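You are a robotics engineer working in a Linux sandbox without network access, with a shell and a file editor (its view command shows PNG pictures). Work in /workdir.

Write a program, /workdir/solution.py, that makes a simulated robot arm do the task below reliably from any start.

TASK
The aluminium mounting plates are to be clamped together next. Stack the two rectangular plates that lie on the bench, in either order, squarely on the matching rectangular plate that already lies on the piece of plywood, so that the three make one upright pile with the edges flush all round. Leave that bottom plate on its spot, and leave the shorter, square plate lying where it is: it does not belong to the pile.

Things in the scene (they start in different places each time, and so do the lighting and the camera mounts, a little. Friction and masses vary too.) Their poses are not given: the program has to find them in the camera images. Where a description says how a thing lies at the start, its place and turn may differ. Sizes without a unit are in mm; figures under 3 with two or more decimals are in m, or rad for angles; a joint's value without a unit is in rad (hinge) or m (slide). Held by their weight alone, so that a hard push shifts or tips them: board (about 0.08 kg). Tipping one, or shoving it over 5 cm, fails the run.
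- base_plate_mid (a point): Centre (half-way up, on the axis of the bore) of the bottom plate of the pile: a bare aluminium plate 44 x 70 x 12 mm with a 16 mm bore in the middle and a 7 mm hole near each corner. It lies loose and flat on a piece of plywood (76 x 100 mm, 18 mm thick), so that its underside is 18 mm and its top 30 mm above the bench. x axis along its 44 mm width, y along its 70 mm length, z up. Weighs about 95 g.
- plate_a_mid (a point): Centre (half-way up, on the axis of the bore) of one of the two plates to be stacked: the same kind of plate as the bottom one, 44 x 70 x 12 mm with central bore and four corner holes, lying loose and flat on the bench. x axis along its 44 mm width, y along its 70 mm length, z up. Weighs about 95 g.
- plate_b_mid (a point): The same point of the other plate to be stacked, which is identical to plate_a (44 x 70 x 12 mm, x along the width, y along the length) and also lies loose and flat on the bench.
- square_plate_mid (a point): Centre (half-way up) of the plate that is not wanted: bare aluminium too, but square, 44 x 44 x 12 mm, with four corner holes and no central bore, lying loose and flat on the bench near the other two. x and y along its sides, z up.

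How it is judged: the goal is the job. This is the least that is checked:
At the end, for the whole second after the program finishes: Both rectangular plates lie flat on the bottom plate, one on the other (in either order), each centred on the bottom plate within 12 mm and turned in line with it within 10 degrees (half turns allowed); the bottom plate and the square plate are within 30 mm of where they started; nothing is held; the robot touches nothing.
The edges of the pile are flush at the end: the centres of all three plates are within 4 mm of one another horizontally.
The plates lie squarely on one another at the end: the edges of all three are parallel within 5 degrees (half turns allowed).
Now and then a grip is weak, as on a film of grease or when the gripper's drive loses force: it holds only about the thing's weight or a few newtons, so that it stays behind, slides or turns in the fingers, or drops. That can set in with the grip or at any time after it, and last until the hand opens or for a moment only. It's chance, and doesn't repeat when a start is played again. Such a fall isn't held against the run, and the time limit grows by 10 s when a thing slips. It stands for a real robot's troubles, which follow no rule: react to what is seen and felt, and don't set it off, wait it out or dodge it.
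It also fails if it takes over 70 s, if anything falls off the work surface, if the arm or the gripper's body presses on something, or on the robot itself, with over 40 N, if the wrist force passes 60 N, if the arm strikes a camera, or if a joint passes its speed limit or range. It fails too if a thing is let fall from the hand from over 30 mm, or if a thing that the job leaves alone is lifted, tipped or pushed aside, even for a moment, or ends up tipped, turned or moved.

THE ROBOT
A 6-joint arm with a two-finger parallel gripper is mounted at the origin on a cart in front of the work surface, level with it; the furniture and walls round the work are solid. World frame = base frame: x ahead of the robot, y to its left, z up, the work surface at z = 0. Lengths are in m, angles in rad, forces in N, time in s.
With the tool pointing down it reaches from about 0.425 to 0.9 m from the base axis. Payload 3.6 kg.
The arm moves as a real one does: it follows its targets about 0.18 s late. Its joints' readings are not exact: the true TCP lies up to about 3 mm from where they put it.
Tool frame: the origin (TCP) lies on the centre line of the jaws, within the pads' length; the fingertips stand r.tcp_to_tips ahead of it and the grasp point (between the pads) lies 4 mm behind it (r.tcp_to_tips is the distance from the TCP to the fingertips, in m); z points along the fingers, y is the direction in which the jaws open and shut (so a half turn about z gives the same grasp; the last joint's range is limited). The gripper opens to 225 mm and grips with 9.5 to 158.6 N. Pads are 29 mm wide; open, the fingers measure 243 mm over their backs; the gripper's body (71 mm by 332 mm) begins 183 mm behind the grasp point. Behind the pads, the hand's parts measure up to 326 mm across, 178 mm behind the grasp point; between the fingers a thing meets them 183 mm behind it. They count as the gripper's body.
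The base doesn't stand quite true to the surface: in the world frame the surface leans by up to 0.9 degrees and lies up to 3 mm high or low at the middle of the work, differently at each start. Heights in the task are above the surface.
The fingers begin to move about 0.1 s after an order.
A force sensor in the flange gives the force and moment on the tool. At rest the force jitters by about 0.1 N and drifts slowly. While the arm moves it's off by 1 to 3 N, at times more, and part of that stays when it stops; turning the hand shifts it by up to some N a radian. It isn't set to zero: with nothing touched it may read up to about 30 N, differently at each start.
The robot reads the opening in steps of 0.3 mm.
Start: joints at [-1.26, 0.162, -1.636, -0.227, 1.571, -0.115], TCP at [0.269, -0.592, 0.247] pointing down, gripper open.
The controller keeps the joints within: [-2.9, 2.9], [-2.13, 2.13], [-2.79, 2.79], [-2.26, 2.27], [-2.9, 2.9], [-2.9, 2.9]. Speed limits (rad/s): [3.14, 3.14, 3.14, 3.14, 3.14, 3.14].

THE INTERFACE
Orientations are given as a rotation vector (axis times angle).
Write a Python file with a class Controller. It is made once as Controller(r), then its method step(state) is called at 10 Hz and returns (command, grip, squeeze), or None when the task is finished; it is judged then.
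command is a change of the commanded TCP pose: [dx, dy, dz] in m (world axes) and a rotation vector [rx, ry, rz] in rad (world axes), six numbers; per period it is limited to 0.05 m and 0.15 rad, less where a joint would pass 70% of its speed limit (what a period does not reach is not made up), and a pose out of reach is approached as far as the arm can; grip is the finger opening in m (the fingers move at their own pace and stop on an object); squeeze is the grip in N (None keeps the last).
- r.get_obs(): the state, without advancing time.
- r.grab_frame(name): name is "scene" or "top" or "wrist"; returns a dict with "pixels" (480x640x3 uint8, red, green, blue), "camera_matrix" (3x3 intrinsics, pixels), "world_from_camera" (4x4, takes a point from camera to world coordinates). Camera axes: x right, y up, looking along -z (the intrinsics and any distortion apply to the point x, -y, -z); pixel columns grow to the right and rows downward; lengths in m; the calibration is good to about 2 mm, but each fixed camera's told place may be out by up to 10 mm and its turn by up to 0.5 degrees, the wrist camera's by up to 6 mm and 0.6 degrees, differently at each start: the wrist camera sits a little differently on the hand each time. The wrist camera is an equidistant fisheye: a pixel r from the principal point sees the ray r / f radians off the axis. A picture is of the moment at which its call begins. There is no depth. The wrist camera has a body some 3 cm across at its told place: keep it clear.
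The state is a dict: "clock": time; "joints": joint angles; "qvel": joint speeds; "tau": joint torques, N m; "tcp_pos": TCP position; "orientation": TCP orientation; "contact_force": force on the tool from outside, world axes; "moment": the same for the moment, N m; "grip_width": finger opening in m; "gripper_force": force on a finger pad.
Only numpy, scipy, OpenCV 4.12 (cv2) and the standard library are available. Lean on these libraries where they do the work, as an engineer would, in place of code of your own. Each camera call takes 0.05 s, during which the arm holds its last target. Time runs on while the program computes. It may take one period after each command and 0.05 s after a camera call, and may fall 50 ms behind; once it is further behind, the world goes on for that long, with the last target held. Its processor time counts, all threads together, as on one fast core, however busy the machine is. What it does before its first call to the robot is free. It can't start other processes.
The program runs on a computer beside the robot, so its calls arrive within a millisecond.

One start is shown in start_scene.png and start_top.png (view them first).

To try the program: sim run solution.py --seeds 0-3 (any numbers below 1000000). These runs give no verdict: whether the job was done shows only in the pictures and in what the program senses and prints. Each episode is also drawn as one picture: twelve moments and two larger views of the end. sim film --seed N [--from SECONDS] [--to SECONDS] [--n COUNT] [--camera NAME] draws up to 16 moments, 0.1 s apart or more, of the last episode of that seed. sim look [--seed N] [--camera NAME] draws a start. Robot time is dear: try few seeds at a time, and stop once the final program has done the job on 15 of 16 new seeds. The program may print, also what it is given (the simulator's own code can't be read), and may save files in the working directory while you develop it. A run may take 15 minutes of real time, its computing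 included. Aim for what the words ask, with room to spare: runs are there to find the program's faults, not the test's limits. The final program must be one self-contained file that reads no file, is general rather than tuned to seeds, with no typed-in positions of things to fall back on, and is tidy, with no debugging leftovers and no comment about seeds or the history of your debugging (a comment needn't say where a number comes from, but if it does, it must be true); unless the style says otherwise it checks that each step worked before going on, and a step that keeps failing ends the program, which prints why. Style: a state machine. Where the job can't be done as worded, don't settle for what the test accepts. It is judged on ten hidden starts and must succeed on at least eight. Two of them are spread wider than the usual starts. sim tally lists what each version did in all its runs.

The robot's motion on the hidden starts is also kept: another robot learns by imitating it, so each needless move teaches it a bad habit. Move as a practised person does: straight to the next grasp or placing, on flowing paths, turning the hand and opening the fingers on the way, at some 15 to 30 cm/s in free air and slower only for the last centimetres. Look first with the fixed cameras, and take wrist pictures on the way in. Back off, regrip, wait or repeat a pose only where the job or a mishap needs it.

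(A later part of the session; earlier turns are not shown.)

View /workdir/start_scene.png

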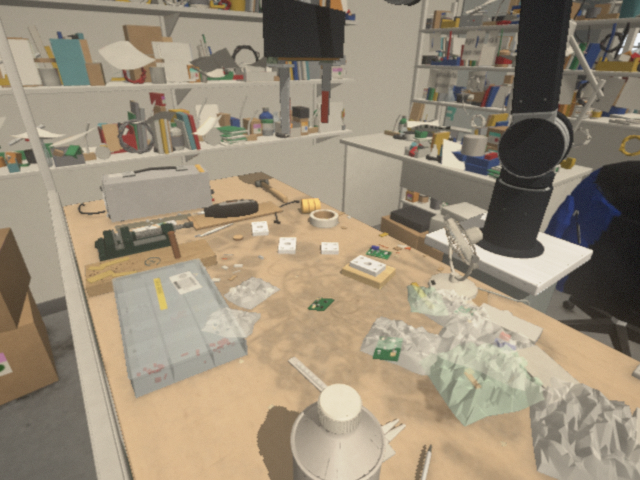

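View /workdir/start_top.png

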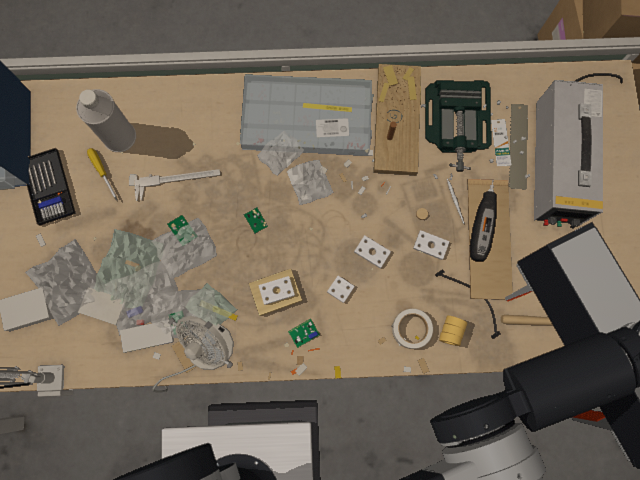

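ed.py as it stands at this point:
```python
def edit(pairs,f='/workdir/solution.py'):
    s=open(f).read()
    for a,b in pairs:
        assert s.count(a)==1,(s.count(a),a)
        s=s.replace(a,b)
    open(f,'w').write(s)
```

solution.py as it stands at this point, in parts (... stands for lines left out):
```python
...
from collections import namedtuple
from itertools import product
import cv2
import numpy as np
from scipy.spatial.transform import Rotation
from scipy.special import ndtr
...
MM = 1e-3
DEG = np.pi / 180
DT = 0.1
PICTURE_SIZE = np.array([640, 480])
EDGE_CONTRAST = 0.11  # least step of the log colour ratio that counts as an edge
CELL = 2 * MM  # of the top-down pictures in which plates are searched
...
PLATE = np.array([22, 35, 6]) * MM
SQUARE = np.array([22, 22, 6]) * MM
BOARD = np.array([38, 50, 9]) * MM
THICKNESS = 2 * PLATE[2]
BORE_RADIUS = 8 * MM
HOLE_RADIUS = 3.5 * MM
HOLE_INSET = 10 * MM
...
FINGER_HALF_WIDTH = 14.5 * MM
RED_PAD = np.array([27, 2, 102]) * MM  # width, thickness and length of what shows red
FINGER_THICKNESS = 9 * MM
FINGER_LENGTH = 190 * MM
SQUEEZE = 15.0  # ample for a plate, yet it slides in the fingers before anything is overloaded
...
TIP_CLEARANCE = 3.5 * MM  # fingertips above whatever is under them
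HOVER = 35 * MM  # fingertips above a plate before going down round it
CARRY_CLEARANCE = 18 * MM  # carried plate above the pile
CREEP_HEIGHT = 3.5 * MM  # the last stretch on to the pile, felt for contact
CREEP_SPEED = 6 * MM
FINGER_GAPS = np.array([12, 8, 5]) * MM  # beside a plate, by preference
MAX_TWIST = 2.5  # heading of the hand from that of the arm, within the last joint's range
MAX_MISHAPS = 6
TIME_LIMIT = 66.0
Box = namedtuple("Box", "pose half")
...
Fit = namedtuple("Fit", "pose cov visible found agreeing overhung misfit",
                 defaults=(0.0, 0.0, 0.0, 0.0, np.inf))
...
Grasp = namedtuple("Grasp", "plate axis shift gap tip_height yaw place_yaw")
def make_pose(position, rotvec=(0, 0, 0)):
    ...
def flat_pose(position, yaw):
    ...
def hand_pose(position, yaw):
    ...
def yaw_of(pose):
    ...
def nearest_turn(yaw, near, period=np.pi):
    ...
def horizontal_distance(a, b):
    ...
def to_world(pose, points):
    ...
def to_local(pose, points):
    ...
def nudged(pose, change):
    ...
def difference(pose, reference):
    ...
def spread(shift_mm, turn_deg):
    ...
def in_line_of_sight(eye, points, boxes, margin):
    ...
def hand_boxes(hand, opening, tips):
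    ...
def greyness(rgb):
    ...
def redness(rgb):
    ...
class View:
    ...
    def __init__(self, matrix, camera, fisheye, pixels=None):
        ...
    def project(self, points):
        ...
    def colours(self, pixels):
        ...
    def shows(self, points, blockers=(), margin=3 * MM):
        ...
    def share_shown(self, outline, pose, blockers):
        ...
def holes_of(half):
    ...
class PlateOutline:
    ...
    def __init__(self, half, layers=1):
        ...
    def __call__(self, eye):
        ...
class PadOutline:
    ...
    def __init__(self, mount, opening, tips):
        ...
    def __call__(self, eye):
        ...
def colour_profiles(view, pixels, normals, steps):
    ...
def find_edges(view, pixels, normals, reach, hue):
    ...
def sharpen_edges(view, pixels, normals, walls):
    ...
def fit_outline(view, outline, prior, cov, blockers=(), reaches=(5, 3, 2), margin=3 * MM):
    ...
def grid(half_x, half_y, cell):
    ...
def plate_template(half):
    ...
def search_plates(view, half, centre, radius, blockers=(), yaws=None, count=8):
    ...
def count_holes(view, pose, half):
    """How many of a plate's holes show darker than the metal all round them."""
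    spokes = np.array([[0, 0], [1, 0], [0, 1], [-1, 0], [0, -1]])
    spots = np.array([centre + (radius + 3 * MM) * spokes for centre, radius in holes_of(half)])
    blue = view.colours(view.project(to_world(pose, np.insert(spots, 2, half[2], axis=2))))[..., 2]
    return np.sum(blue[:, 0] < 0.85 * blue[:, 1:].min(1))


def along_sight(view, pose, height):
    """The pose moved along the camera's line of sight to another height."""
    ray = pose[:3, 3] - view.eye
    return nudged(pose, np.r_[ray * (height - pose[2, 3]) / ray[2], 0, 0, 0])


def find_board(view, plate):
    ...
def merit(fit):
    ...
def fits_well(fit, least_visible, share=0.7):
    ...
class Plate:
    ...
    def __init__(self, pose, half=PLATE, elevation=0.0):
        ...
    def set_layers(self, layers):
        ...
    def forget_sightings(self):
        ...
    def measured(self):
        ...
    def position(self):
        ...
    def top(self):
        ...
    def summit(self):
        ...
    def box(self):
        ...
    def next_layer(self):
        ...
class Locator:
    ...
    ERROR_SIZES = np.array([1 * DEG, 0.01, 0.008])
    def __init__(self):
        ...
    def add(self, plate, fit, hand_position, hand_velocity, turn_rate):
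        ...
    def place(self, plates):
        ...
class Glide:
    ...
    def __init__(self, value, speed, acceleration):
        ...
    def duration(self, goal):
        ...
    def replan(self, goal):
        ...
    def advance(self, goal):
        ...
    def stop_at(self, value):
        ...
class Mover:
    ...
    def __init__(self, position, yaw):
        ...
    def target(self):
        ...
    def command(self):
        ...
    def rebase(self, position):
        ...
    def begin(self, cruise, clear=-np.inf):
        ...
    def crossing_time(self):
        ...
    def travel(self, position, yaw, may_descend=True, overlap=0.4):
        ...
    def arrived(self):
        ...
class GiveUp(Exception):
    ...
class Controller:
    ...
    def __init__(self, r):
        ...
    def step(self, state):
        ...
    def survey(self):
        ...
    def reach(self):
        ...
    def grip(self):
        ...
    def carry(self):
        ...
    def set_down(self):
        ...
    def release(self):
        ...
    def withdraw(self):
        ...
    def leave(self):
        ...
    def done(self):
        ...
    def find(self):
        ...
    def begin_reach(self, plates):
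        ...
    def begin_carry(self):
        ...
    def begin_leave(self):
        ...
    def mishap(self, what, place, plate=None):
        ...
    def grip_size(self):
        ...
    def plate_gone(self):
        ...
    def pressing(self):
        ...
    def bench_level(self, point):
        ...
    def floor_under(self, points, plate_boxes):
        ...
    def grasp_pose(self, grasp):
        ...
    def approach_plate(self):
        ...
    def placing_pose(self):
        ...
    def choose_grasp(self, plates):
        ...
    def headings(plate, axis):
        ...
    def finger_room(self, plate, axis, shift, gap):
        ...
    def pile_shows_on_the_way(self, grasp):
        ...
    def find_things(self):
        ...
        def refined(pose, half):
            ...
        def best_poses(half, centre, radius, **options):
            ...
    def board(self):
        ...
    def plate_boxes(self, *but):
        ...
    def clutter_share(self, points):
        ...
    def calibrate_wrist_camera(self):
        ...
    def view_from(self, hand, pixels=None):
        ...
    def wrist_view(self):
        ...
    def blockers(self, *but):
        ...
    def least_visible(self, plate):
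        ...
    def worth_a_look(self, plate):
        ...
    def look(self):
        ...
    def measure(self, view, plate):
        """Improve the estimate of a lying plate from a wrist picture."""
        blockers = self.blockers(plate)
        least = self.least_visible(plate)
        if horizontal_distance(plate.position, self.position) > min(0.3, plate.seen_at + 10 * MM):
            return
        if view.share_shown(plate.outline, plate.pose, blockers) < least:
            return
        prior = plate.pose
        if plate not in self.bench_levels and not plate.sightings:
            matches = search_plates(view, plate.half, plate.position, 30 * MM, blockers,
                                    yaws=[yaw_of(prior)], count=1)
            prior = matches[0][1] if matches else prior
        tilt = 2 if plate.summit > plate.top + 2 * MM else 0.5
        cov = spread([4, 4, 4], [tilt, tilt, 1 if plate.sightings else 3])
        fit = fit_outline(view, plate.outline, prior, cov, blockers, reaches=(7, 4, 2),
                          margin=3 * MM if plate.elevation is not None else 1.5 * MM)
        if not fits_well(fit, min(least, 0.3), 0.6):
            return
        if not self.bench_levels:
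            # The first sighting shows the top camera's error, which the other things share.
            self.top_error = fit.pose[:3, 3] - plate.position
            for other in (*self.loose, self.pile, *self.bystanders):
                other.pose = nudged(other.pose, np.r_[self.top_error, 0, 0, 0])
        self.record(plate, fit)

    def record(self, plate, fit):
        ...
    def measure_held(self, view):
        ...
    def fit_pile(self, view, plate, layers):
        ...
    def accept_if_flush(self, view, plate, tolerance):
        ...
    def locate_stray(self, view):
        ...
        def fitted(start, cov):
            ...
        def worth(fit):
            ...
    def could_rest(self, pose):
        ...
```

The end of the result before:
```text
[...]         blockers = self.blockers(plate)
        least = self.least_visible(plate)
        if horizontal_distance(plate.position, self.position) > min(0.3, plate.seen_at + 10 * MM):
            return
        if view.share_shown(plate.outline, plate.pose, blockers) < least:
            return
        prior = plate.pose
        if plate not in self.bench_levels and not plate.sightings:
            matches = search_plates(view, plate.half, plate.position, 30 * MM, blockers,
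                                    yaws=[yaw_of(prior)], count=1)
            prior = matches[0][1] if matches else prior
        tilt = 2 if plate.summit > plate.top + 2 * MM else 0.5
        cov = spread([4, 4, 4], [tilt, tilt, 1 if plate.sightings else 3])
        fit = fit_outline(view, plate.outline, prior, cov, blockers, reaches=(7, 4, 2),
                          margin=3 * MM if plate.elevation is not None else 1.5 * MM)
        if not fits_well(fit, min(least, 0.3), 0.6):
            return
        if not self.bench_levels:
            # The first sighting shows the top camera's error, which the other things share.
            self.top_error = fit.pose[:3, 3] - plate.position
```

```bash
cd /workdir && grep -n "first sighting shows" solution.py && sed -n '/first sighting shows/,$p' solution.py; echo ------; cat t14.py; echo -----; cat devtail.py; echo ----; cat drop.py; echo ---; cat replay.py; echo ---; cat t13.py; ls data old2
```

```text
1115:            # The first sighting shows the top camera's error, which the other things share.
            # The first sighting shows the top camera's error, which the other things share.
            self.top_error = fit.pose[:3, 3] - plate.position
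            for other in (*self.loose, self.pile, *self.bystanders):
                other.pose = nudged(other.pose, np.r_[self.top_error, 0, 0, 0])
        self.record(plate, fit)

    def record(self, plate, fit):
        """Add a sighting, and bring the places of the plates and the bench level up to date."""
        (then, earlier), (now, later) = self.motion[-2:]
        rate = difference(later, earlier) / (now - then)
        self.locator.add(plate, fit, self.position, rate[:3], rate[5])
        plates = (*self.loose, self.pile, *self.bystanders)
        self.locator.place(plates)
        for seen in plates:
            if seen.sightings and seen.elevation is not None:
                self.bench_levels[seen] = seen.position - [0, 0, seen.half[2] + seen.elevation]

    def measure_held(self, view):
        """Follow the plate in the fingers, where it may have slid or turned about the jaws' axis."""
        plate = self.grasp.plate
        axes = np.kron(np.eye(2), self.hand[:3, :3])
        for cov, reaches in ((spread([1, 0.4, 0.2], [0.05, 0.1, 0.5]), (4, 3)),
                             (spread([5, 0.7, 3], [1, 15, 1]), (10, 6, 4, 3))):
            fit = fit_outline(view, plate.outline, self.hand @ self.held, axes @ cov @ axes.T,
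                              self.blockers(plate), reaches)
            if fit.visible < 0.4:
                return
            if fit.found > 0.7 * fit.visible and fit.misfit < 1.3:
                self.held = np.linalg.inv(self.hand) @ fit.pose
                return

    def fit_pile(self, view, plate, layers):
        """Fit a flush pile of so many layers, one of which may be the given plate."""
        return fit_outline(view, PlateOutline(PLATE, layers), self.pile.pose,
                           spread([3, 3, 0.7], [0.4, 0.4, 3]), self.blockers(self.pile, plate))

    def accept_if_flush(self, view, plate, tolerance):
        """Count a plate as stacked if the pile, with it, has a flush outline and an open bore."""
        pile = self.pile
        fit = self.fit_pile(view, plate, pile.layers + 1)
        if fit.found < 0.55 or fit.misfit > tolerance or fit.overhung > 0.1:
            return False
        spots = to_world(fit.pose, np.array([[[0, 0, 0], [0, 18, 0], [0, -18, 0]]]) * MM
                         + [0, 0, pile.layers * PLATE[2]])
        bore, *metal = greyness(view.colours(view.project(spots)))[0]
        if bore > np.mean(metal) - EDGE_CONTRAST:
            return False
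        pile.forget_sightings()
        pile.set_layers(pile.layers + 1)
        self.record(pile, fit)
        self.loose.remove(plate)
        return True

    def locate_stray(self, view):
        """Find the lost plate, which may lie flat, on the pile, or leaning on pile or board."""
        plate, blockers = self.stray, self.blockers(self.stray)
        bench = self.bench_level(self.lookout)
        centre = np.r_[self.lookout[:2], bench + PLATE[2]]
        on_pile = self.pile.next_layer()
        starts = [nudged(on_pile, np.r_[np.zeros(5), turn * DEG]) for turn in (-20, 0, 20)]
        for _, pose in search_plates(view, PLATE, centre, 0.1 + 0.05 * self.waited, blockers, count=3):
            starts.append(pose)
            if np.linalg.norm((pose - on_pile)[:2, 3]) < 0.11:
                starts.append(along_sight(view, pose, on_pile[2, 3]))
                for rise, tilt in product((18, 30), ((20, 0), (-20, 0), (0, 28), (0, -28))):
                    starts.append(along_sight(view, pose, bench + rise * MM)
                                  @ make_pose([0, 0, 0], np.r_[tilt, 0] * DEG))

        def fitted(start, cov):
            return fit_outline(view, plate.outline, start, cov, blockers, (10, 6, 3, 2), 1.5 * MM)

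        def worth(fit):
            return merit(fit) if self.could_rest(fit.pose) else -1.0

        best = max((fitted(start, spread(5, 12)) for start in starts), key=worth)
        elevation = None
        for level, flat_elevation in ((self.bench_level(best.pose[:3, 3]) + PLATE[2], 0.0),
                                      (on_pile[2, 3], None)):
            start = along_sight(view, flat_pose(best.pose[:3, 3], yaw_of(best.pose)), level)
            flat = fitted(start, spread([5, 5, 1.5], [0.5, 0.5, 10]))
            if worth(flat) > worth(best) - 0.06:
                best, elevation = flat, flat_elevation
                break
        on_top = np.linalg.norm((best.pose - on_pile)[:3, 3]) < 20 * MM
        if worth(best) < (0.15 if on_top else 0.25):
            # A plate that is only a little askew on the pile shows just as a taller pile.
            same, taller = (self.fit_pile(view, plate, self.pile.layers + more) for more in (0, 1))
            if horizontal_distance(centre, self.pile.position) > 30 * MM or merit(same) > 0.85:
                return False
            best = taller._replace(pose=nudged(taller.pose, difference(on_pile, self.pile.pose)))
            elevation = None
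        plate.elevation = elevation
        self.record(plate, best)
        return True

    def could_rest(self, pose):
        """Whether a plate could lie so: neither in the air nor sunk into anything."""
        underside = to_world(pose, grid(*(PLATE[:2] - 4 * MM), 3 * MM) - [0, 0, PLATE[2]])
        heights = underside[..., 2] - self.floor_under(underside, self.plate_boxes(self.stray))
        return -5 * MM < heights.min() < 8 * MM
------
import pickle,glob
exec(open('solution.py').read())
np.set_printoptions(precision=2,suppress=True,linewidth=200)
d=pickle.load(open(sorted(glob.glob('data/s0_*'))[1],'rb'));st=d['st'];K=d['wrist']['camera_matrix']
mount=np.linalg.inv(make_pose(st['tcp_pos'],st['orientation']))@d['wrist']['world_from_camera']
def render(cam,poses):
    u,v=np.meshgrid(np.arange(220,380,.5)-.25,np.arange(170,340,.5)-.25);x,y=(u-K[0,2])/K[0,0],(v-K[1,2])/K[1,1];r=np.hypot(x,y)
    ray=np.stack([x/r*np.sin(r),-y/r*np.sin(r),-np.cos(r)],-1)@cam[:3,:3].T;img=np.zeros(u.shape+(3,))+[220,190,130]
    for p in poses:
        for k,z in enumerate(np.linspace(-.006,.006,13)):
            q=to_local(p,cam[:3,3]+ray*((p[2,3]+z-cam[2,3])/ray[...,2])[...,None])[...,:2]
            m=np.all(abs(q)<PLATE[:2],-1)
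            for c,rad in holes_of(PLATE):m&=np.linalg.norm(q-c,axis=-1)>rad
            img[m]=215 if k==12 else 120
    out=np.zeros((480,640,3));out[170:340,220:380]=cv2.GaussianBlur(cv2.resize(img,None,fx=.5,fy=.5,interpolation=cv2.INTER_AREA),(0,0),.8)
    return out+np.random.randn(480,640,3)*2
for layers in (2,3):
  for yaw in (0,np.pi/2):
    H=hand_pose([0,0,.024+.012*(layers-1)+.006+.02],yaw);print('layers',layers,'yaw',yaw)
    for name,dirn in (('+x',[1,0,0]),('-x',[-1,0,0]),('+y',[0,1,0]),('-y',[0,-1,0]),('rot',[0,0,1])):
        row=[]
        for a in (1,2,3,4,6):
            P=[flat_pose([0,0,.024+.012*i],0) for i in range(layers)];P[-1]=flat_pose(P[-1][:3,3]+H[:3,:3]@np.r_[dirn[:2],0]*a*MM,dirn[2]*a*DEG)
            v=View(K,H@mount,True,render(H@mount,P));r=fit_outline(v,PlateOutline(PLATE,layers),P[0],spread([3,3,.7],[.4,.4,3]),hand_boxes(H,(.094 if yaw==0 else .068),.008))
            row.append('%d:%.2f/%.2f%s'%(a,r.misfit,r.overhung,'*' if r.misfit>1.4 or r.overhung>.1 else ' '))
        print('  ',name,*row)
-----


# ---- development wrapper
import pickle, time, os
np.set_printoptions(precision=2, suppress=True, linewidth=200)
_Base = Controller
_fit = fit_outline
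LOG = []
def fit_outline(view, outline, prior, cov, *a, **k):
    f = _fit(view, outline, prior, cov, *a, **k); LOG.append(f); return f
class _Rec:
    def __init__(s, r): s.r = r; s.tcp_to_tips = r.tcp_to_tips; s.calls = []
    def get_obs(s):
        o = s.r.get_obs(); s.calls.append(('obs', o)); return o
    def grab_frame(s, n):
        f = s.r.grab_frame(n); s.calls.append((n, f)); return f
def pp(T): return np.r_[T[:3, 3] * 1e3, Rotation.from_matrix(T[:3, :3]).as_rotvec() / DEG]
class Controller(_Base):
    def __init__(s, r):
        s.rec = _Rec(r); super().__init__(s.rec); s.lines = []; s.prev = None; s.slow = 0
    def say(s, *a): s.lines.append('%.2f ' % s.obs['clock'] + ' '.join(str(x) for x in a))
    def measure(s, view, plate):
        LOG.clear(); super().measure(view, plate)
        if LOG: s.say('  meas', 'pile' if plate is s.pile else 'sq' if plate.half is SQUARE else 'tgt' if plate is s.grasp.plate else 'oth', pp(LOG[-1].pose), np.array(LOG[-1][2:]), '->', plate.position * 1e3, getattr(s.locator, 'errors', np.zeros(3)) * [57, 100, 1000], 'd %.0f' % (1e3 * np.linalg.norm((plate.position - s.position)[:2])))
    def measure_held(s, view):
        LOG.clear(); super().measure_held(view)
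        s.say('  held', len(LOG), pp(hand_pose([0, 0, 0], 0) @ s.held), np.array(LOG[-1][2:]))
    def accept_if_flush(s, view, plate, tol):
        p = s.pile.pose; ok = super().accept_if_flush(view, plate, tol)
        s.say('FLUSH', ok, np.array(LOG[-1][2:]), 'shift', difference(LOG[-1].pose, p) * [1e3, 1e3, 1e3, 57, 57, 57]); return ok
    def locate_stray(s, view):
        ok = super().locate_stray(view); s.say('STRAY', ok, pp(s.stray.pose), s.stray.elevation, np.array(LOG[-1][2:])); return ok
    def calibrate_wrist_camera(s):
        ok = super().calibrate_wrist_camera(); s.say('CAL', pp(LOG[-1].pose), np.array(LOG[-1][2:])); return ok
    def choose_grasp(s, plates):
        g = super().choose_grasp(plates); s.say('GRASP', pp(g.plate.pose), 'axis', g.axis, np.array(g[2:5]) * 1e3, 'yaws', np.array([s.mover.yaw.value, *g[5:]]) / DEG); return g
    def inject(s, out): return out
    def step(s, st):
        s.rec.calls.append(('step', st)); t = time.process_time()
        pz = s.pile.position[2] if hasattr(s, 'pile') else 0
        out = super().step(st); t = time.process_time() - t
        n = s.state.__name__
        if n != s.prev:
            s.say(n.upper(), 'tcp', s.position * 1e3, 'w %.1f f %.1f' % (st['grip_width'] * 1e3, st['gripper_force']))
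            if n == 'release':
                s.say('PLACED err', difference(s.hand @ s.held, s.pile.next_layer())[:3] * 1e3, '%.2f' % (nearest_turn(yaw_of(s.hand @ s.held) - yaw_of(s.pile.pose), 0) / DEG), 'press %.1f dz %.1f' % (s.pressing(), 1e3 * (s.pile.position[2] - pz)))
            if n == 'carry': s.say('GRIPPED err', (s.position - s.grasp_pose(s.grasp)[0]) * 1e3, 'detour', s.detour, 'press %.1f' % s.pressing())
        s.prev = n
        if t > .1: s.say('SLOW %.2f' % t)
        if out is not None: out = s.inject(out)
        s.rec.calls.append(('out', (n, out)))
        if out is None:
            tag = '%06d' % (abs(s.top_view.eye[0]) * 1e6) if hasattr(s, 'top_view') else 'none'
            pickle.dump(s.rec.calls, open('data/run_%s.pkl' % tag, 'wb')); open('data/run_%s.txt' % tag, 'w').write('\n'.join(s.lines) + '\n')
            print('tag', tag); print('\n'.join(l for l in s.lines if any(k in l for k in ('FLUSH', 'PLACED', 'STRAY', 'GRASP', 'SLOW', 'GRIPPED'))))
        return out
----
_Dev = Controller
class Controller(_Dev):
    dropped = 0; count = 0
    def inject(s, out):
        layer = s.pile.layers
        if s.state == s.carry and s.dropped < layer and s.mover.crossing and s.ticks > 5 and horizontal_distance(s.position, s.pile.position) < DROP[layer - 1]:
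            s.dropped = layer; s.count = 2; s.say('GRASP-DROP at d %.0f' % (1e3 * horizontal_distance(s.position, s.pile.position)))
        if s.count:
            s.count -= 1; return out[0], s.grip_size() + .004, out[2]
        return out
---
import pickle,sys
exec(open('solution.py').read()+open('devtail.py').read().replace("pickle.dump(","(").replace("open('data/run_%s.pkl' % tag, 'wb')","0").replace("open('data/run_%s.txt' % tag, 'w').write","len"))
def replay(fn,keys):
    c=pickle.load(open(fn,'rb'))
    class R:
        tcp_to_tips=.008
        def get_obs(s):return cur['obs']
        def grab_frame(s,n):
            if n not in cur: raise StopIteration
            return cur[n]
    C=Controller(R());steps=[]
    for k,v in c:
        if k=='step':steps.append({})
        steps[-1][k]=v
    for cur in steps:
        try:
            if C.step(cur['step']) is None:break
        except StopIteration: print('diverged at',cur['step']['clock']);break
    print('\n'.join(l for l in C.lines if any(k in l for k in keys)))
    return C
if __name__=='__main__':
    for fn in sys.argv[1:]: print(fn);replay(fn,('FLUSH','STRAY'))
---
from replay import *
import replay as rp
ims=[]
old=rp._Base.fit_pile
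def fp(s,view,plate,layers):
    f=old(s,view,plate,layers);u=view.project(f.pose[:3,3]+[0,0,.012]).astype(int)
    im=cv2.resize(view.pixels[u[1]-58:u[1]+58,u[0]-58:u[0]+58].astype('u1'),None,fx=4,fy=4,interpolation=cv2.INTER_CUBIC)
    for q in view.project(to_world(f.pose,PlateOutline(PLATE,layers)(to_local(f.pose,view.eye))[0])): cv2.circle(im,tuple(((q-u+58.5)*4).astype(int)),1,(255,0,0),-1)
    cv2.putText(im,'%.2f'%f.misfit,(3,20),0,.7,(0,0,255),2);ims.append(im);return f
rp._Base.fit_pile=fp
for fn in sys.argv[1:]: replay(fn,())
while len(ims)%4:ims.append(ims[0]*0)
cv2.imwrite('pics/a.png',np.vstack([np.hstack(ims[i:i+4]) for i in range(0,len(ims),4)])[...,::-1])
data:
ds.pkl
obs.pkl
p1_278819.pkl
run_224760.pkl
run_224760.txt
s0_0_289893.pkl
s0_1_278819.pkl

old2:
run_233910.pkl
run_233910.txt
run_242947.pkl
run_242947.txt
run_251119.pkl
run_251119.txt
run_266139.pkl
run_266139.txt
run_269972.pkl
run_269972.txt
run_272501.pkl
run_272501.txt
run_278850.pkl
run_278850.txt
run_288043.pkl
run_288043.txt
```

```bash
cd /workdir && python3 t13.py old2/run_{242947,233910,272501,266139}.pkl data/run_224760.pkl; python3 t14.py
```

View /workdir/pics/a.png

```text
Both plates lie flush on the bottom plate.
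tag 242947
0.00 GRASP [ 536.44 -408.71    6.     -0.01   -0.     84.3 ] axis 0 [ 0.  12.  -2.5] yaws [-65.6   -5.7   73.78]
0.00 SLOW 0.39
3.26 GRIPPED err [ 0.17 -0.42  0.78] detour False press 0.0
6.46 PLACED err [ 0.35 -0.08  0.02] 0.04 press 6.6 dz 0.6
6.66 GRASP [ 541.14 -321.5     2.12    0.      0.     58.64] axis 1 [ 0.   12.   -2.47] yaws [ 75.2   58.64 -14.9 ]
7.16 FLUSH True [1.   1.   0.95 0.   0.63] shift [ 0.81 -1.05 -0.24 -0.08  0.05  0.03]
9.71 GRIPPED err [ 0.2  -0.11  0.15] detour False press 0.0
12.71 PLACED err [0.29 0.06 0.  ] 0.05 press 7.7 dz -0.2
13.41 FLUSH True [1.   1.   0.92 0.   0.69] shift [-0.22 -0.13 -0.28  0.07  0.29  0.03]

Both plates lie flush on the bottom plate.
tag 233910
0.00 GRASP [ 401.91 -292.82    6.02   -0.02    0.01  148.07] axis 1 [ 0.  12.  -2.5] yaws [-65.6  -31.93 -26.62]
0.00 SLOW 0.29
3.08 GRIPPED err [ 0.27 -0.48  0.74] detour False press 0.0
6.68 PLACED err [0.51 0.22 0.02] -0.00 press 8.5 dz 0.4
6.88 GRASP [ 571.47 -194.86    8.97    0.      0.     28.26] axis 0 [ 0.  12.  -2.5] yaws [ -26.6   -61.74 -116.44]
7.38 FLUSH True [0.85 0.85 0.8  0.01 0.25] shift [ 0.52  0.43 -0.04  0.05  0.08 -0.1 ]
9.88 GRIPPED err [0.09 0.14 0.01] detour False press 0.0
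12.68 PLACED err [0.22 0.06 0.02] -0.01 press 4.5 dz 0.6
13.38 FLUSH True [1.   1.   0.83 0.   1.35] shift [-0.11 -0.04 -0.05  0.34  0.25  0.3 ]

Both plates lie flush on the bottom plate.
tag 272501
0.00 GRASP [ 440.49 -410.03    6.02   -0.02    0.04  171.55] axis 1 [ 0.   12.   -2.52] yaws [-65.6   -8.45   9.24]
0.00 SLOW 0.33
3.04 GRIPPED err [ 0.12 -0.34  0.61] detour False press 0.0
5.69 PLACED err [ 0.39 -0.18  0.02] -0.01 press 6.9 dz 1.2
5.89 GRASP [ 497.71 -321.5     7.05    0.      0.    150.38] axis 1 [ 0.   12.   -2.47] yaws [  9.78 -29.62   9.7 ]
6.39 FLUSH True [1.   1.   0.98 0.   0.48] shift [ 0.32 -0.78 -0.04  0.02  0.09 -0.23]
8.54 GRIPPED err [ 0.25 -0.19  0.28] detour False press 0.0
10.99 PLACED err [-0.01  0.17  0.03] -0.01 press 3.1 dz 0.2
11.69 FLUSH True [1.   1.   0.96 0.   0.49] shift [-0.97  0.04  0.   -0.    0.12 -0.15]

Both plates lie flush on the bottom plate.
tag 266139
0.00 GRASP [ 502.07 -178.84    6.03   -0.01   -0.04  102.7 ] axis 1 [ 0.   12.   -2.52] yaws [-65.6  -77.3   11.47]
0.00 SLOW 0.32
3.71 GRIPPED err [0.44 0.12 0.7 ] detour False press 0.0
6.86 PLACED err [ 0.66 -0.46  0.02] 0.04 press 7.1 dz 2.2
7.06 GRASP [ 618.88 -317.6     4.8     0.      0.    145.15] axis 1 [ 0.   12.   -2.49] yaws [ 12.64 -34.85  12.67]
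7.56 FLUSH True [0.97 0.97 0.97 0.03 0.34] shift [ 0.61 -0.77 -0.33 -0.07  0.15 -0.34]
10.46 GRIPPED err [-5.09  2.92  0.08] detour False press 0.0
13.91 PLACED err [-0.04  0.14  4.4 ] -0.01 press 3.0 dz -1.8
14.61 FLUSH True [0.96 0.96 0.92 0.04 0.42] shift [-0.76 -0.    0.02 -0.01  0.26  0.02]

7.1 s: the plate slipped from the fingers
diverged at 7.8167

layers 2 yaw 0
   +x 1:0.30/0.00  2:0.43/0.00  3:0.54/0.00  4:0.62/0.00  6:0.30/0.00 
   -x 1:0.20/0.00  2:0.30/0.00  3:0.56/0.00  4:1.03/0.00  6:2.07/0.27*
   +y 1:0.19/0.00  2:0.20/0.00  3:0.46/0.00  4:1.06/0.00  6:0.48/0.16*
   -y 1:0.39/0.00  2:0.96/0.00  3:1.79/0.00* 4:0.41/0.08  6:0.27/0.16*
   rot 1:0.25/0.00  2:0.28/0.00  3:0.34/0.00  4:0.45/0.00  6:0.68/0.00 
layers 2 yaw 1.5707963267948966
   +x 1:0.35/0.00  2:0.47/0.00  3:0.43/0.00  4:0.62/0.00  6:0.41/0.00 
   -x 1:0.18/0.00  2:0.25/0.00  3:0.67/0.00  4:1.69/0.00* 6:0.22/0.16*
   +y 1:0.16/0.00  2:0.20/0.00  3:0.66/0.00  4:1.54/0.00* 6:0.64/0.25*
   -y 1:0.44/0.00  2:1.20/0.00  3:1.78/0.00* 4:2.79/0.00* 6:0.19/0.26*
   rot 1:0.28/0.00  2:0.36/0.00  3:0.49/0.00  4:0.45/0.00  6:0.69/0.00 
layers 3 yaw 0
   +x 1:0.36/0.00  2:0.50/0.00  3:0.57/0.00  4:1.36/0.00  6:2.00/0.00*
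   -x 1:0.18/0.00  2:2.35/0.00* 3:0.53/0.00  4:1.06/0.00  6:0.17/0.28*
   +y 1:0.26/0.00  2:0.23/0.00  3:0.50/0.00  4:1.22/0.00  6:0.46/0.17*
   -y 1:0.45/0.00  2:0.99/0.00  3:2.16/0.00* 4:0.42/0.11* 6:0.33/0.17*
   rot 1:0.30/0.00  2:0.27/0.00  3:0.38/0.00  4:0.49/0.00  6:0.82/0.00 
layers 3 yaw 1.5707963267948966
   +x 1:0.43/0.00  2:0.42/0.00  3:0.82/0.00  4:1.57/0.00* 6:0.79/0.00 
   -x 1:0.17/0.00  2:1.98/0.00* 3:0.63/0.00  4:1.38/0.00  6:0.13/0.17*
   +y 1:0.22/0.00  2:0.26/0.00  3:0.69/0.00  4:1.37/0.00  6:0.24/0.27*
   -y 1:0.44/0.00  2:0.90/0.00  3:1.42/0.00* 4:2.59/0.00* 6:0.18/0.28*
   rot 1:0.31/0.00  2:0.43/0.00  3:0.50/0.00  4:0.54/0.00  6:0.92/0.00
```

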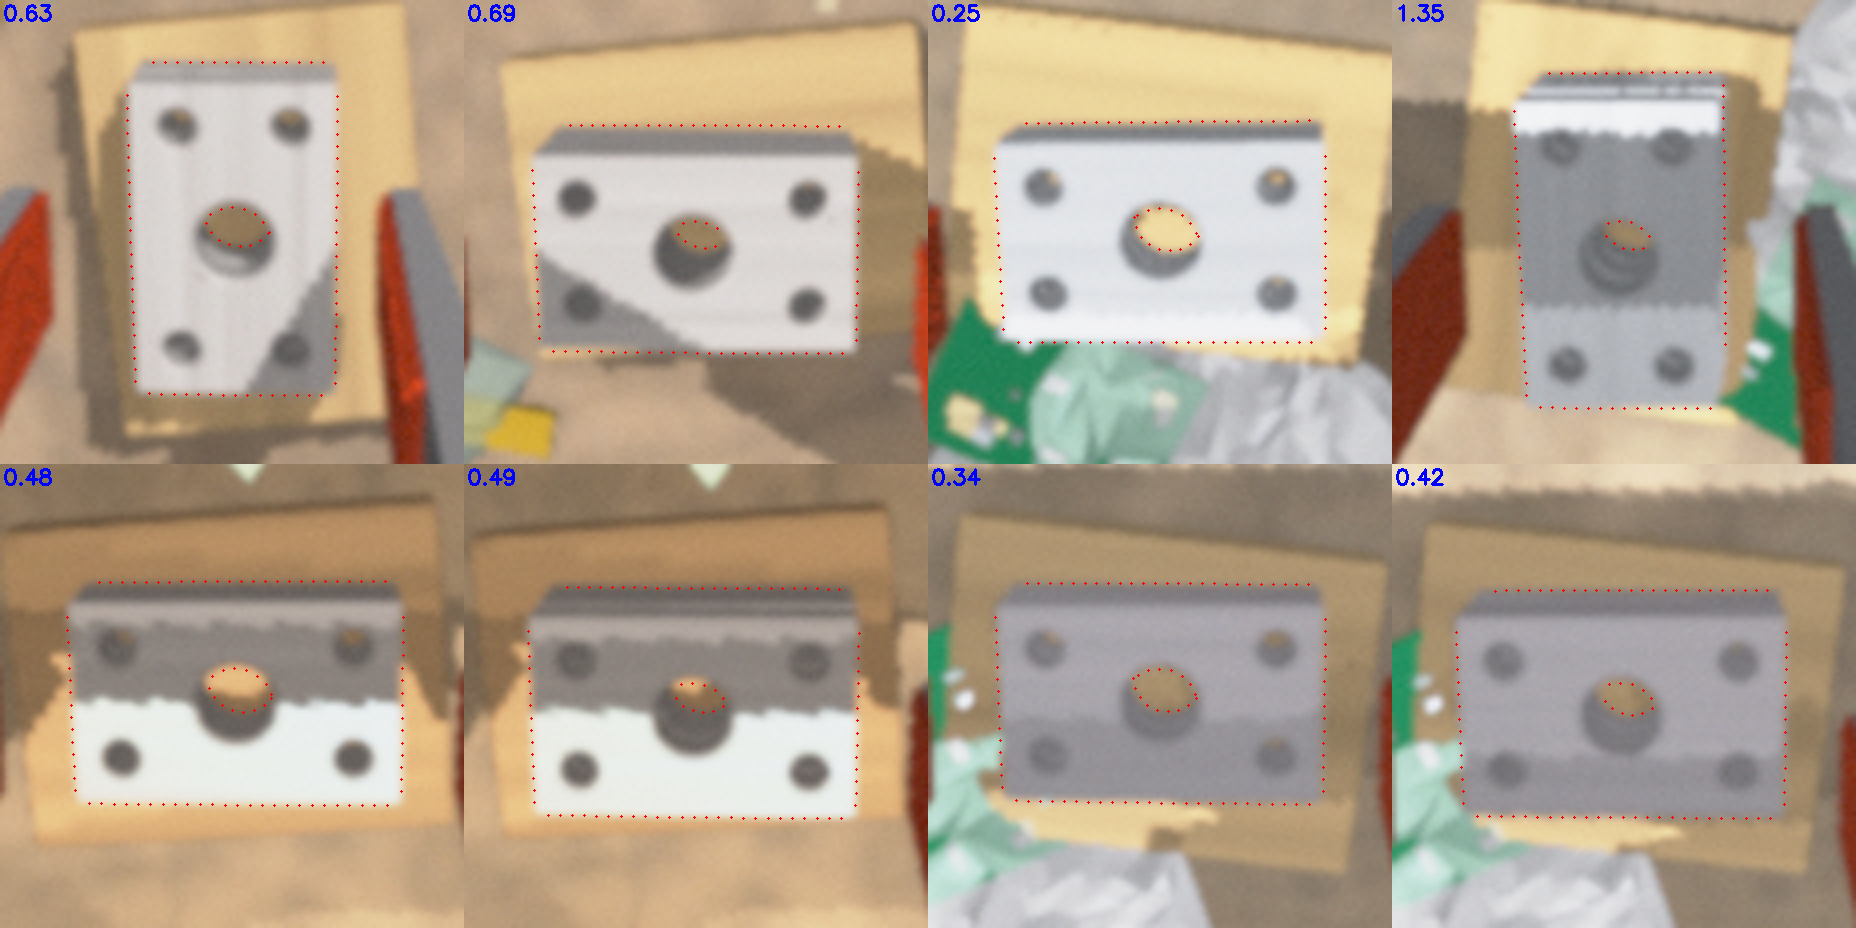

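```bash
cd /workdir && cp solution.py sol_bak3.py && python3 - <<'E'
from ed import edit
edit([('''def along_sight(view, pose, height):''','''def find_by_holes(view, pose):
    """A plate near a flat pose, from its four dark corner holes: their contrast, and its pose."""
    cell, size = 0.5 * MM, np.array([28, 41]) * MM + HOLE_INSET
    points = to_world(pose, grid(size[1] + 6 * MM, size[1] + 6 * MM, cell) + [0, 0, PLATE[2]])
    blue = np.log(view.colours(view.project(points))[..., 2] + 5)
    # Dark spots smaller than the kernel remain, while shadows and their edges drop out.
    spots = cv2.morphologyEx(blue, cv2.MORPH_BLACKHAT, np.ones((19, 19)))
    disc = cv2.getStructuringElement(cv2.MORPH_ELLIPSE, (13, 13)).astype(np.float32)
    spots = cv2.filter2D(np.minimum(spots, 0.3), -1, disc / disc.sum())
    middle, reach = len(spots) // 2, 36
    corners = np.rint([centre / cell for centre, _ in holes_of(PLATE)[:4]]).astype(int) + middle - reach
    best = (0.0, pose)
    for degrees in range(-25, 26):
        turned = cv2.warpAffine(spots, cv2.getRotationMatrix2D((middle, middle), degrees, 1), spots.shape)
        scores = np.prod([turned[y:y + 2 * reach + 1, x:x + 2 * reach + 1] for x, y in corners], 0)
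        _, score, _, peak = cv2.minMaxLoc(scores)
        if score ** 0.25 > best[0]:
            shift = np.r_[np.subtract(peak, reach) * cell, 0]
            best = (score ** 0.25, pose @ flat_pose([0, 0, 0], degrees * DEG) @ make_pose(shift))
    return best


def along_sight(view, pose, height):''')],f='/workdir/solution.py')
E
cat > t15.py <<'E'
from replay import *
import replay as rp, io, contextlib
old=rp._Base.accept_if_flush
res=[]
def af(s,view,plate,*a):
    pile=s.pile;t=time.process_time()
    c,top=find_by_holes(view,pile.next_layer());t=time.process_time()-t
    oth=[find_by_holes(view,along_sight(view,top,top[2,3]+d))[0] for d in(-.012,.012)]
    low=rp._fit(view,pile.outline,pile.pose,spread([1.5,1.5,.5],[.3,.3,1]),s.blockers(pile,plate)+[Box(top,PLATE)],margin=MM)
    R=s.hand[:3,:3]
    f=lambda p:np.r_[(difference(top,p)[:3]@R)[:2]*1e3,difference(top,p)[5]/DEG]
    sil=s.fit_pile(view,plate,pile.layers+1)
    res.append('L%d c %.3f others %s vs prior %s vs low %s (%s) vs sil %s t %.3f'%(pile.layers,c,np.round(oth,3),f(pile.pose),f(low.pose),np.array(low[2:5]),f(sil.pose),t))
    return old(s,view,plate,*a)
rp._Base.accept_if_flush=af
for fn in sys.argv[1:]:
    res.append(fn)
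    with contextlib.redirect_stdout(io.StringIO()): replay(fn,())
print('\n'.join(res))
E
python3 t15.py old2/*.pkl
```

```text
old2/run_233910.pkl
L1 c 0.300 others [0.3  0.28] vs prior [ 1.45 -0.49  0.  ] vs low [ 1.45 -0.49  0.  ] ([0. 0. 0.]) vs sil [1.18 0.12 0.1 ] t 0.021
L2 c 0.265 others [0.26 0.25] vs prior [-0.43 -0.36  0.  ] vs low [-0.84 -0.78 -0.07] ([0.42 0.42 0.42]) vs sil [-0.52 -0.43 -0.3 ] t 0.017
old2/run_242947.pkl
L1 c 0.298 others [0.3  0.28] vs prior [0.01 1.41 0.  ] vs low [0.91 1.41 0.61] ([0.14 0.14 0.14]) vs sil [ 0.81  0.35 -0.03] t 0.018
L2 c 0.300 others [0.3  0.29] vs prior [ 0.78 -0.01  0.  ] vs low [2.72 0.02 0.28] ([0.26 0.26 0.26]) vs sil [ 0.96 -0.2  -0.03] t 0.017
old2/run_251119.pkl
old2/run_266139.pkl
L1 c 0.241 others [0.24 0.22] vs prior [ 0.96  0.99 -0.  ] vs low [1.22 0.99 0.77] ([0.23 0.23 0.23]) vs sil [0.53 0.11 0.34] t 0.018
L2 c 0.252 others [0.24 0.24] vs prior [-0.19 -0.55  0.  ] vs low [ 1.3  -0.54  0.05] ([0.26 0.26 0.26]) vs sil [ 0.55 -0.39 -0.02] t 0.017
old2/run_269972.pkl
old2/run_272501.pkl
L1 c 0.295 others [0.29 0.28] vs prior [0.97 0.96 0.  ] vs low [2.03 0.96 0.22] ([0.23 0.23 0.23]) vs sil [0.78 0.14 0.23] t 0.017
L2 c 0.287 others [0.28 0.28] vs prior [-0.13 -0.6   0.  ] vs low [-0.07 -0.6  -0.28] ([0.26 0.26 0.26]) vs sil [ 0.81 -0.4   0.15] t 0.017
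old2/run_278850.pkl
old2/run_288043.pkl
```

```bash
cd /workdir && cat > t16.py <<'E'
from replay import *
import replay as rp, io, contextlib
old=rp._Base.accept_if_flush
res=[]
def af(s,view,plate,*a):
    res.append(' | '.join('%+d %s'%(m,np.array(s.fit_pile(view,plate,s.pile.layers+m)[2:])) for m in (0,1,2)))
    return old(s,view,plate,*a)
rp._Base.accept_if_flush=af
for fn in sys.argv[1:]:
    with contextlib.redirect_stdout(io.StringIO()): replay(fn,())
print('\n'.join(res))
E
python3 t16.py old2/*.pkl
python3 - <<'E'
s=open('t14.py').read()
s=s.replace("row.append('%d:%.2f/%.2f%s'%(a,r.misfit,r.overhung,'*' if r.misfit>1.4 or r.overhung>.1 else ' '))",
"b=fit_outline(v,PlateOutline(PLATE,layers-1),P[0],spread([3,3,.7],[.4,.4,3]),hand_boxes(H,(.094 if yaw==0 else .068),.008));c,t=find_by_holes(v,flat_pose([0,0,P[-1][2,3]],0));row.append('%d: %.1f %.0f m%.2f/%.2f |'%(a,1e3*np.hypot(*t[:2,3]),yaw_of(t)/DEG,merit(r),merit(b)))").replace("(1,2,3,4,6)","(0,1,2,3,4,6,12)")
open('t14b.py','w').write(s)
E
python3 t14b.py
```

```text
+0 [0.85 0.85 0.61 0.   1.56] | +1 [0.85 0.85 0.8  0.01 0.25] | +2 [0.83 0.74 0.48 0.02 1.94]
+0 [0.94 0.94 0.79 0.06 0.97] | +1 [1.   1.   0.83 0.   1.35] | +2 [1.   1.   0.81 0.   4.23]
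+0 [0.86 0.86 0.76 0.14 0.86] | +1 [1.   1.   0.95 0.   0.63] | +2 [1.   0.99 0.72 0.   2.59]
+0 [1.   1.   0.84 0.   1.02] | +1 [1.   1.   0.92 0.   0.69] | +2 [1.   0.9  0.47 0.   1.75]
+0 [0.97 0.97 0.71 0.   1.27] | +1 [0.97 0.97 0.97 0.03 0.34] | +2 [0.97 0.97 0.6  0.03 1.27]
+0 [0.97 0.97 0.7  0.   1.08] | +1 [0.96 0.96 0.92 0.04 0.42] | +2 [0.91 0.91 0.89 0.07 0.84]
+0 [0.77 0.77 0.66 0.23 0.9 ] | +1 [1.   1.   0.98 0.   0.48] | +2 [1.   1.   0.91 0.   0.72]
+0 [0.74 0.74 0.63 0.26 0.94] | +1 [1.   1.   0.96 0.   0.49] | +2 [1.   1.   0.92 0.   0.76]
layers 2 yaw 0
   +x 0: 0.0 0 m0.96/0.55 | 1: 1.0 0 m0.98/0.91 | 2: 2.0 0 m1.00/0.70 | 3: 3.0 0 m0.98/0.72 | 4: 3.5 0 m0.88/0.67 | 6: 5.0 0 m0.89/0.45 | 12: 11.5 0 m0.53/0.31 |
   -x 0: 0.0 0 m0.96/0.53 | 1: 1.0 0 m0.92/0.57 | 2: 2.5 0 m0.92/0.04 | 3: 4.0 0 m0.89/0.31 | 4: 5.0 0 m0.53/0.32 | 6: 7.0 0 m0.25/0.31 | 12: 12.5 0 m0.53/0.34 |
   +y 0: 0.0 0 m0.96/0.54 | 1: 1.0 0 m0.96/0.52 | 2: 1.5 0 m0.94/0.54 | 3: 2.5 0 m0.95/0.44 | 4: 3.5 0 m0.62/0.55 | 6: 6.1 0 m0.67/0.24 | 12: 12.0 1 m0.57/0.50 |
   -y 0: 0.0 0 m0.96/0.55 | 1: 1.0 0 m0.98/0.41 | 2: 2.1 0 m0.68/0.34 | 3: 3.0 0 m0.64/0.40 | 4: 4.1 0 m0.72/0.21 | 6: 6.6 0 m0.64/0.22 | 12: 12.0 -1 m0.53/0.43 |
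   rot 0: 0.0 0 m0.96/0.56 | 1: 0.0 1 m0.96/0.36 | 2: 0.0 2 m0.96/0.41 | 3: 0.0 3 m0.96/0.49 | 4: 0.5 4 m0.94/0.45 | 6: 0.7 6 m0.89/0.26 | 12: 1.1 12 m0.72/0.28 |
layers 2 yaw 1.5707963267948966
   +x 0: 0.0 0 m0.96/0.77 | 1: 1.0 0 m1.00/0.75 | 2: 2.0 0 m1.00/0.72 | 3: 2.5 0 m0.96/0.82 | 4: 3.5 0 m0.89/0.82 | 6: 5.0 0 m0.80/0.61 | 12: 11.5 0 m0.58/0.60 |
   -x 0: 0.0 0 m0.96/0.79 | 1: 1.5 0 m0.92/0.58 | 2: 2.5 0 m0.92/0.52 | 3: 4.0 0 m0.89/0.64 | 4: 5.0 0 m0.46/0.61 | 6: 7.0 0 m0.62/0.60 | 12: 13.0 0 m0.66/0.54 |
   +y 0: 0.0 0 m0.96/0.76 | 1: 1.0 0 m0.98/0.78 | 2: 2.1 0 m0.94/0.77 | 3: 2.5 0 m0.94/0.76 | 4: 3.5 0 m0.33/0.19 | 6: 6.1 0 m0.54/0.32 | 12: 12.0 0 m0.45/0.45 |
   -y 0: 0.0 0 m0.96/0.76 | 1: 1.0 0 m0.98/0.73 | 2: 2.1 0 m0.47/0.35 | 3: 3.0 0 m0.45/-0.14 | 4: 4.1 0 m0.15/0.13 | 6: 6.6 0 m0.53/0.41 | 12: 12.0 0 m0.49/0.46 |
   rot 0: 0.0 0 m0.96/0.78 | 1: 0.0 1 m0.96/0.75 | 2: 0.0 2 m0.96/0.62 | 3: 0.5 3 m0.83/0.48 | 4: 0.5 4 m0.81/0.39 | 6: 0.5 6 m0.80/0.39 | 12: 1.1 12 m0.58/0.22 |
layers 3 yaw 0
   +x 0: 0.0 0 m0.96/0.71 | 1: 1.0 0 m0.98/0.85 | 2: 2.0 0 m1.00/0.66 | 3: 3.0 0 m1.00/0.68 | 4: 3.5 0 m0.44/0.68 | 6: 5.0 0 m-0.14/0.96 | 12: 11.5 0 m0.55/0.35 |
   -x 0: 0.0 0 m0.96/0.64 | 1: 1.0 0 m0.96/0.17 | 2: 2.5 0 m0.43/0.28 | 3: 4.0 0 m0.95/0.33 | 4: 5.0 0 m0.45/0.34 | 6: 7.0 0 m0.60/0.31 | 12: 12.5 0 m0.56/0.34 |
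   +y 0: 0.0 0 m0.96/0.66 | 1: 1.0 0 m0.98/0.59 | 2: 1.5 0 m1.00/0.76 | 3: 2.5 0 m1.00/0.63 | 4: 3.5 0 m0.64/0.35 | 6: 6.1 0 m0.76/0.17 | 12: 12.0 1 m0.63/0.46 |
   -y 0: 0.0 0 m0.96/0.64 | 1: 1.0 0 m0.96/0.65 | 2: 2.1 0 m0.71/0.16 | 3: 3.0 0 m0.66/0.40 | 4: 4.1 0 m0.69/0.08 | 6: 6.6 0 m0.72/0.14 | 12: 12.0 -1 m0.56/0.42 |
   rot 0: 0.0 0 m0.96/0.71 | 1: 0.0 1 m0.96/0.37 | 2: 0.0 2 m0.96/0.32 | 3: 0.0 3 m0.96/0.24 | 4: 0.0 4 m0.89/0.23 | 6: 0.7 6 m0.76/0.13 | 12: 1.1 12 m0.36/0.29 |
layers 3 yaw 1.5707963267948966
   +x 0: 0.0 0 m0.96/0.76 | 1: 1.0 0 m1.00/0.62 | 2: 2.0 0 m1.00/0.77 | 3: 2.5 0 m1.00/0.94 | 4: 3.5 0 m0.33/0.98 | 6: 5.0 0 m0.73/0.64 | 12: 11.5 0 m0.68/0.68 |
   -x 0: 0.0 0 m0.96/0.76 | 1: 1.5 0 m0.96/0.74 | 2: 2.5 0 m0.62/0.75 | 3: 4.0 0 m1.00/0.73 | 4: 5.0 0 m0.23/0.67 | 6: 7.0 0 m0.71/0.66 | 12: 13.0 0 m0.69/0.66 |
   +y 0: 0.0 0 m0.96/0.76 | 1: 1.0 0 m0.98/0.72 | 2: 2.1 0 m0.98/0.74 | 3: 2.5 0 m0.91/0.75 | 4: 3.5 0 m0.36/0.09 | 6: 6.1 0 m0.55/0.38 | 12: 12.0 0 m0.46/0.52 |
   -y 0: 0.0 0 m0.96/0.74 | 1: 1.0 0 m0.98/0.74 | 2: 2.1 0 m1.00/0.31 | 3: 3.0 0 m0.44/-0.33 | 4: 4.1 0 m0.30/0.10 | 6: 6.6 0 m0.55/0.39 | 12: 12.0 0 m0.47/0.47 |
   rot 0: 0.0 0 m0.96/0.76 | 1: 0.0 1 m0.96/0.67 | 2: 0.0 2 m0.96/0.61 | 3: 0.5 3 m0.84/0.46 | 4: 0.5 4 m0.80/0.31 | 6: 0.5 6 m0.71/0.29 | 12: 1.1 12 m0.29/0.35 |
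```

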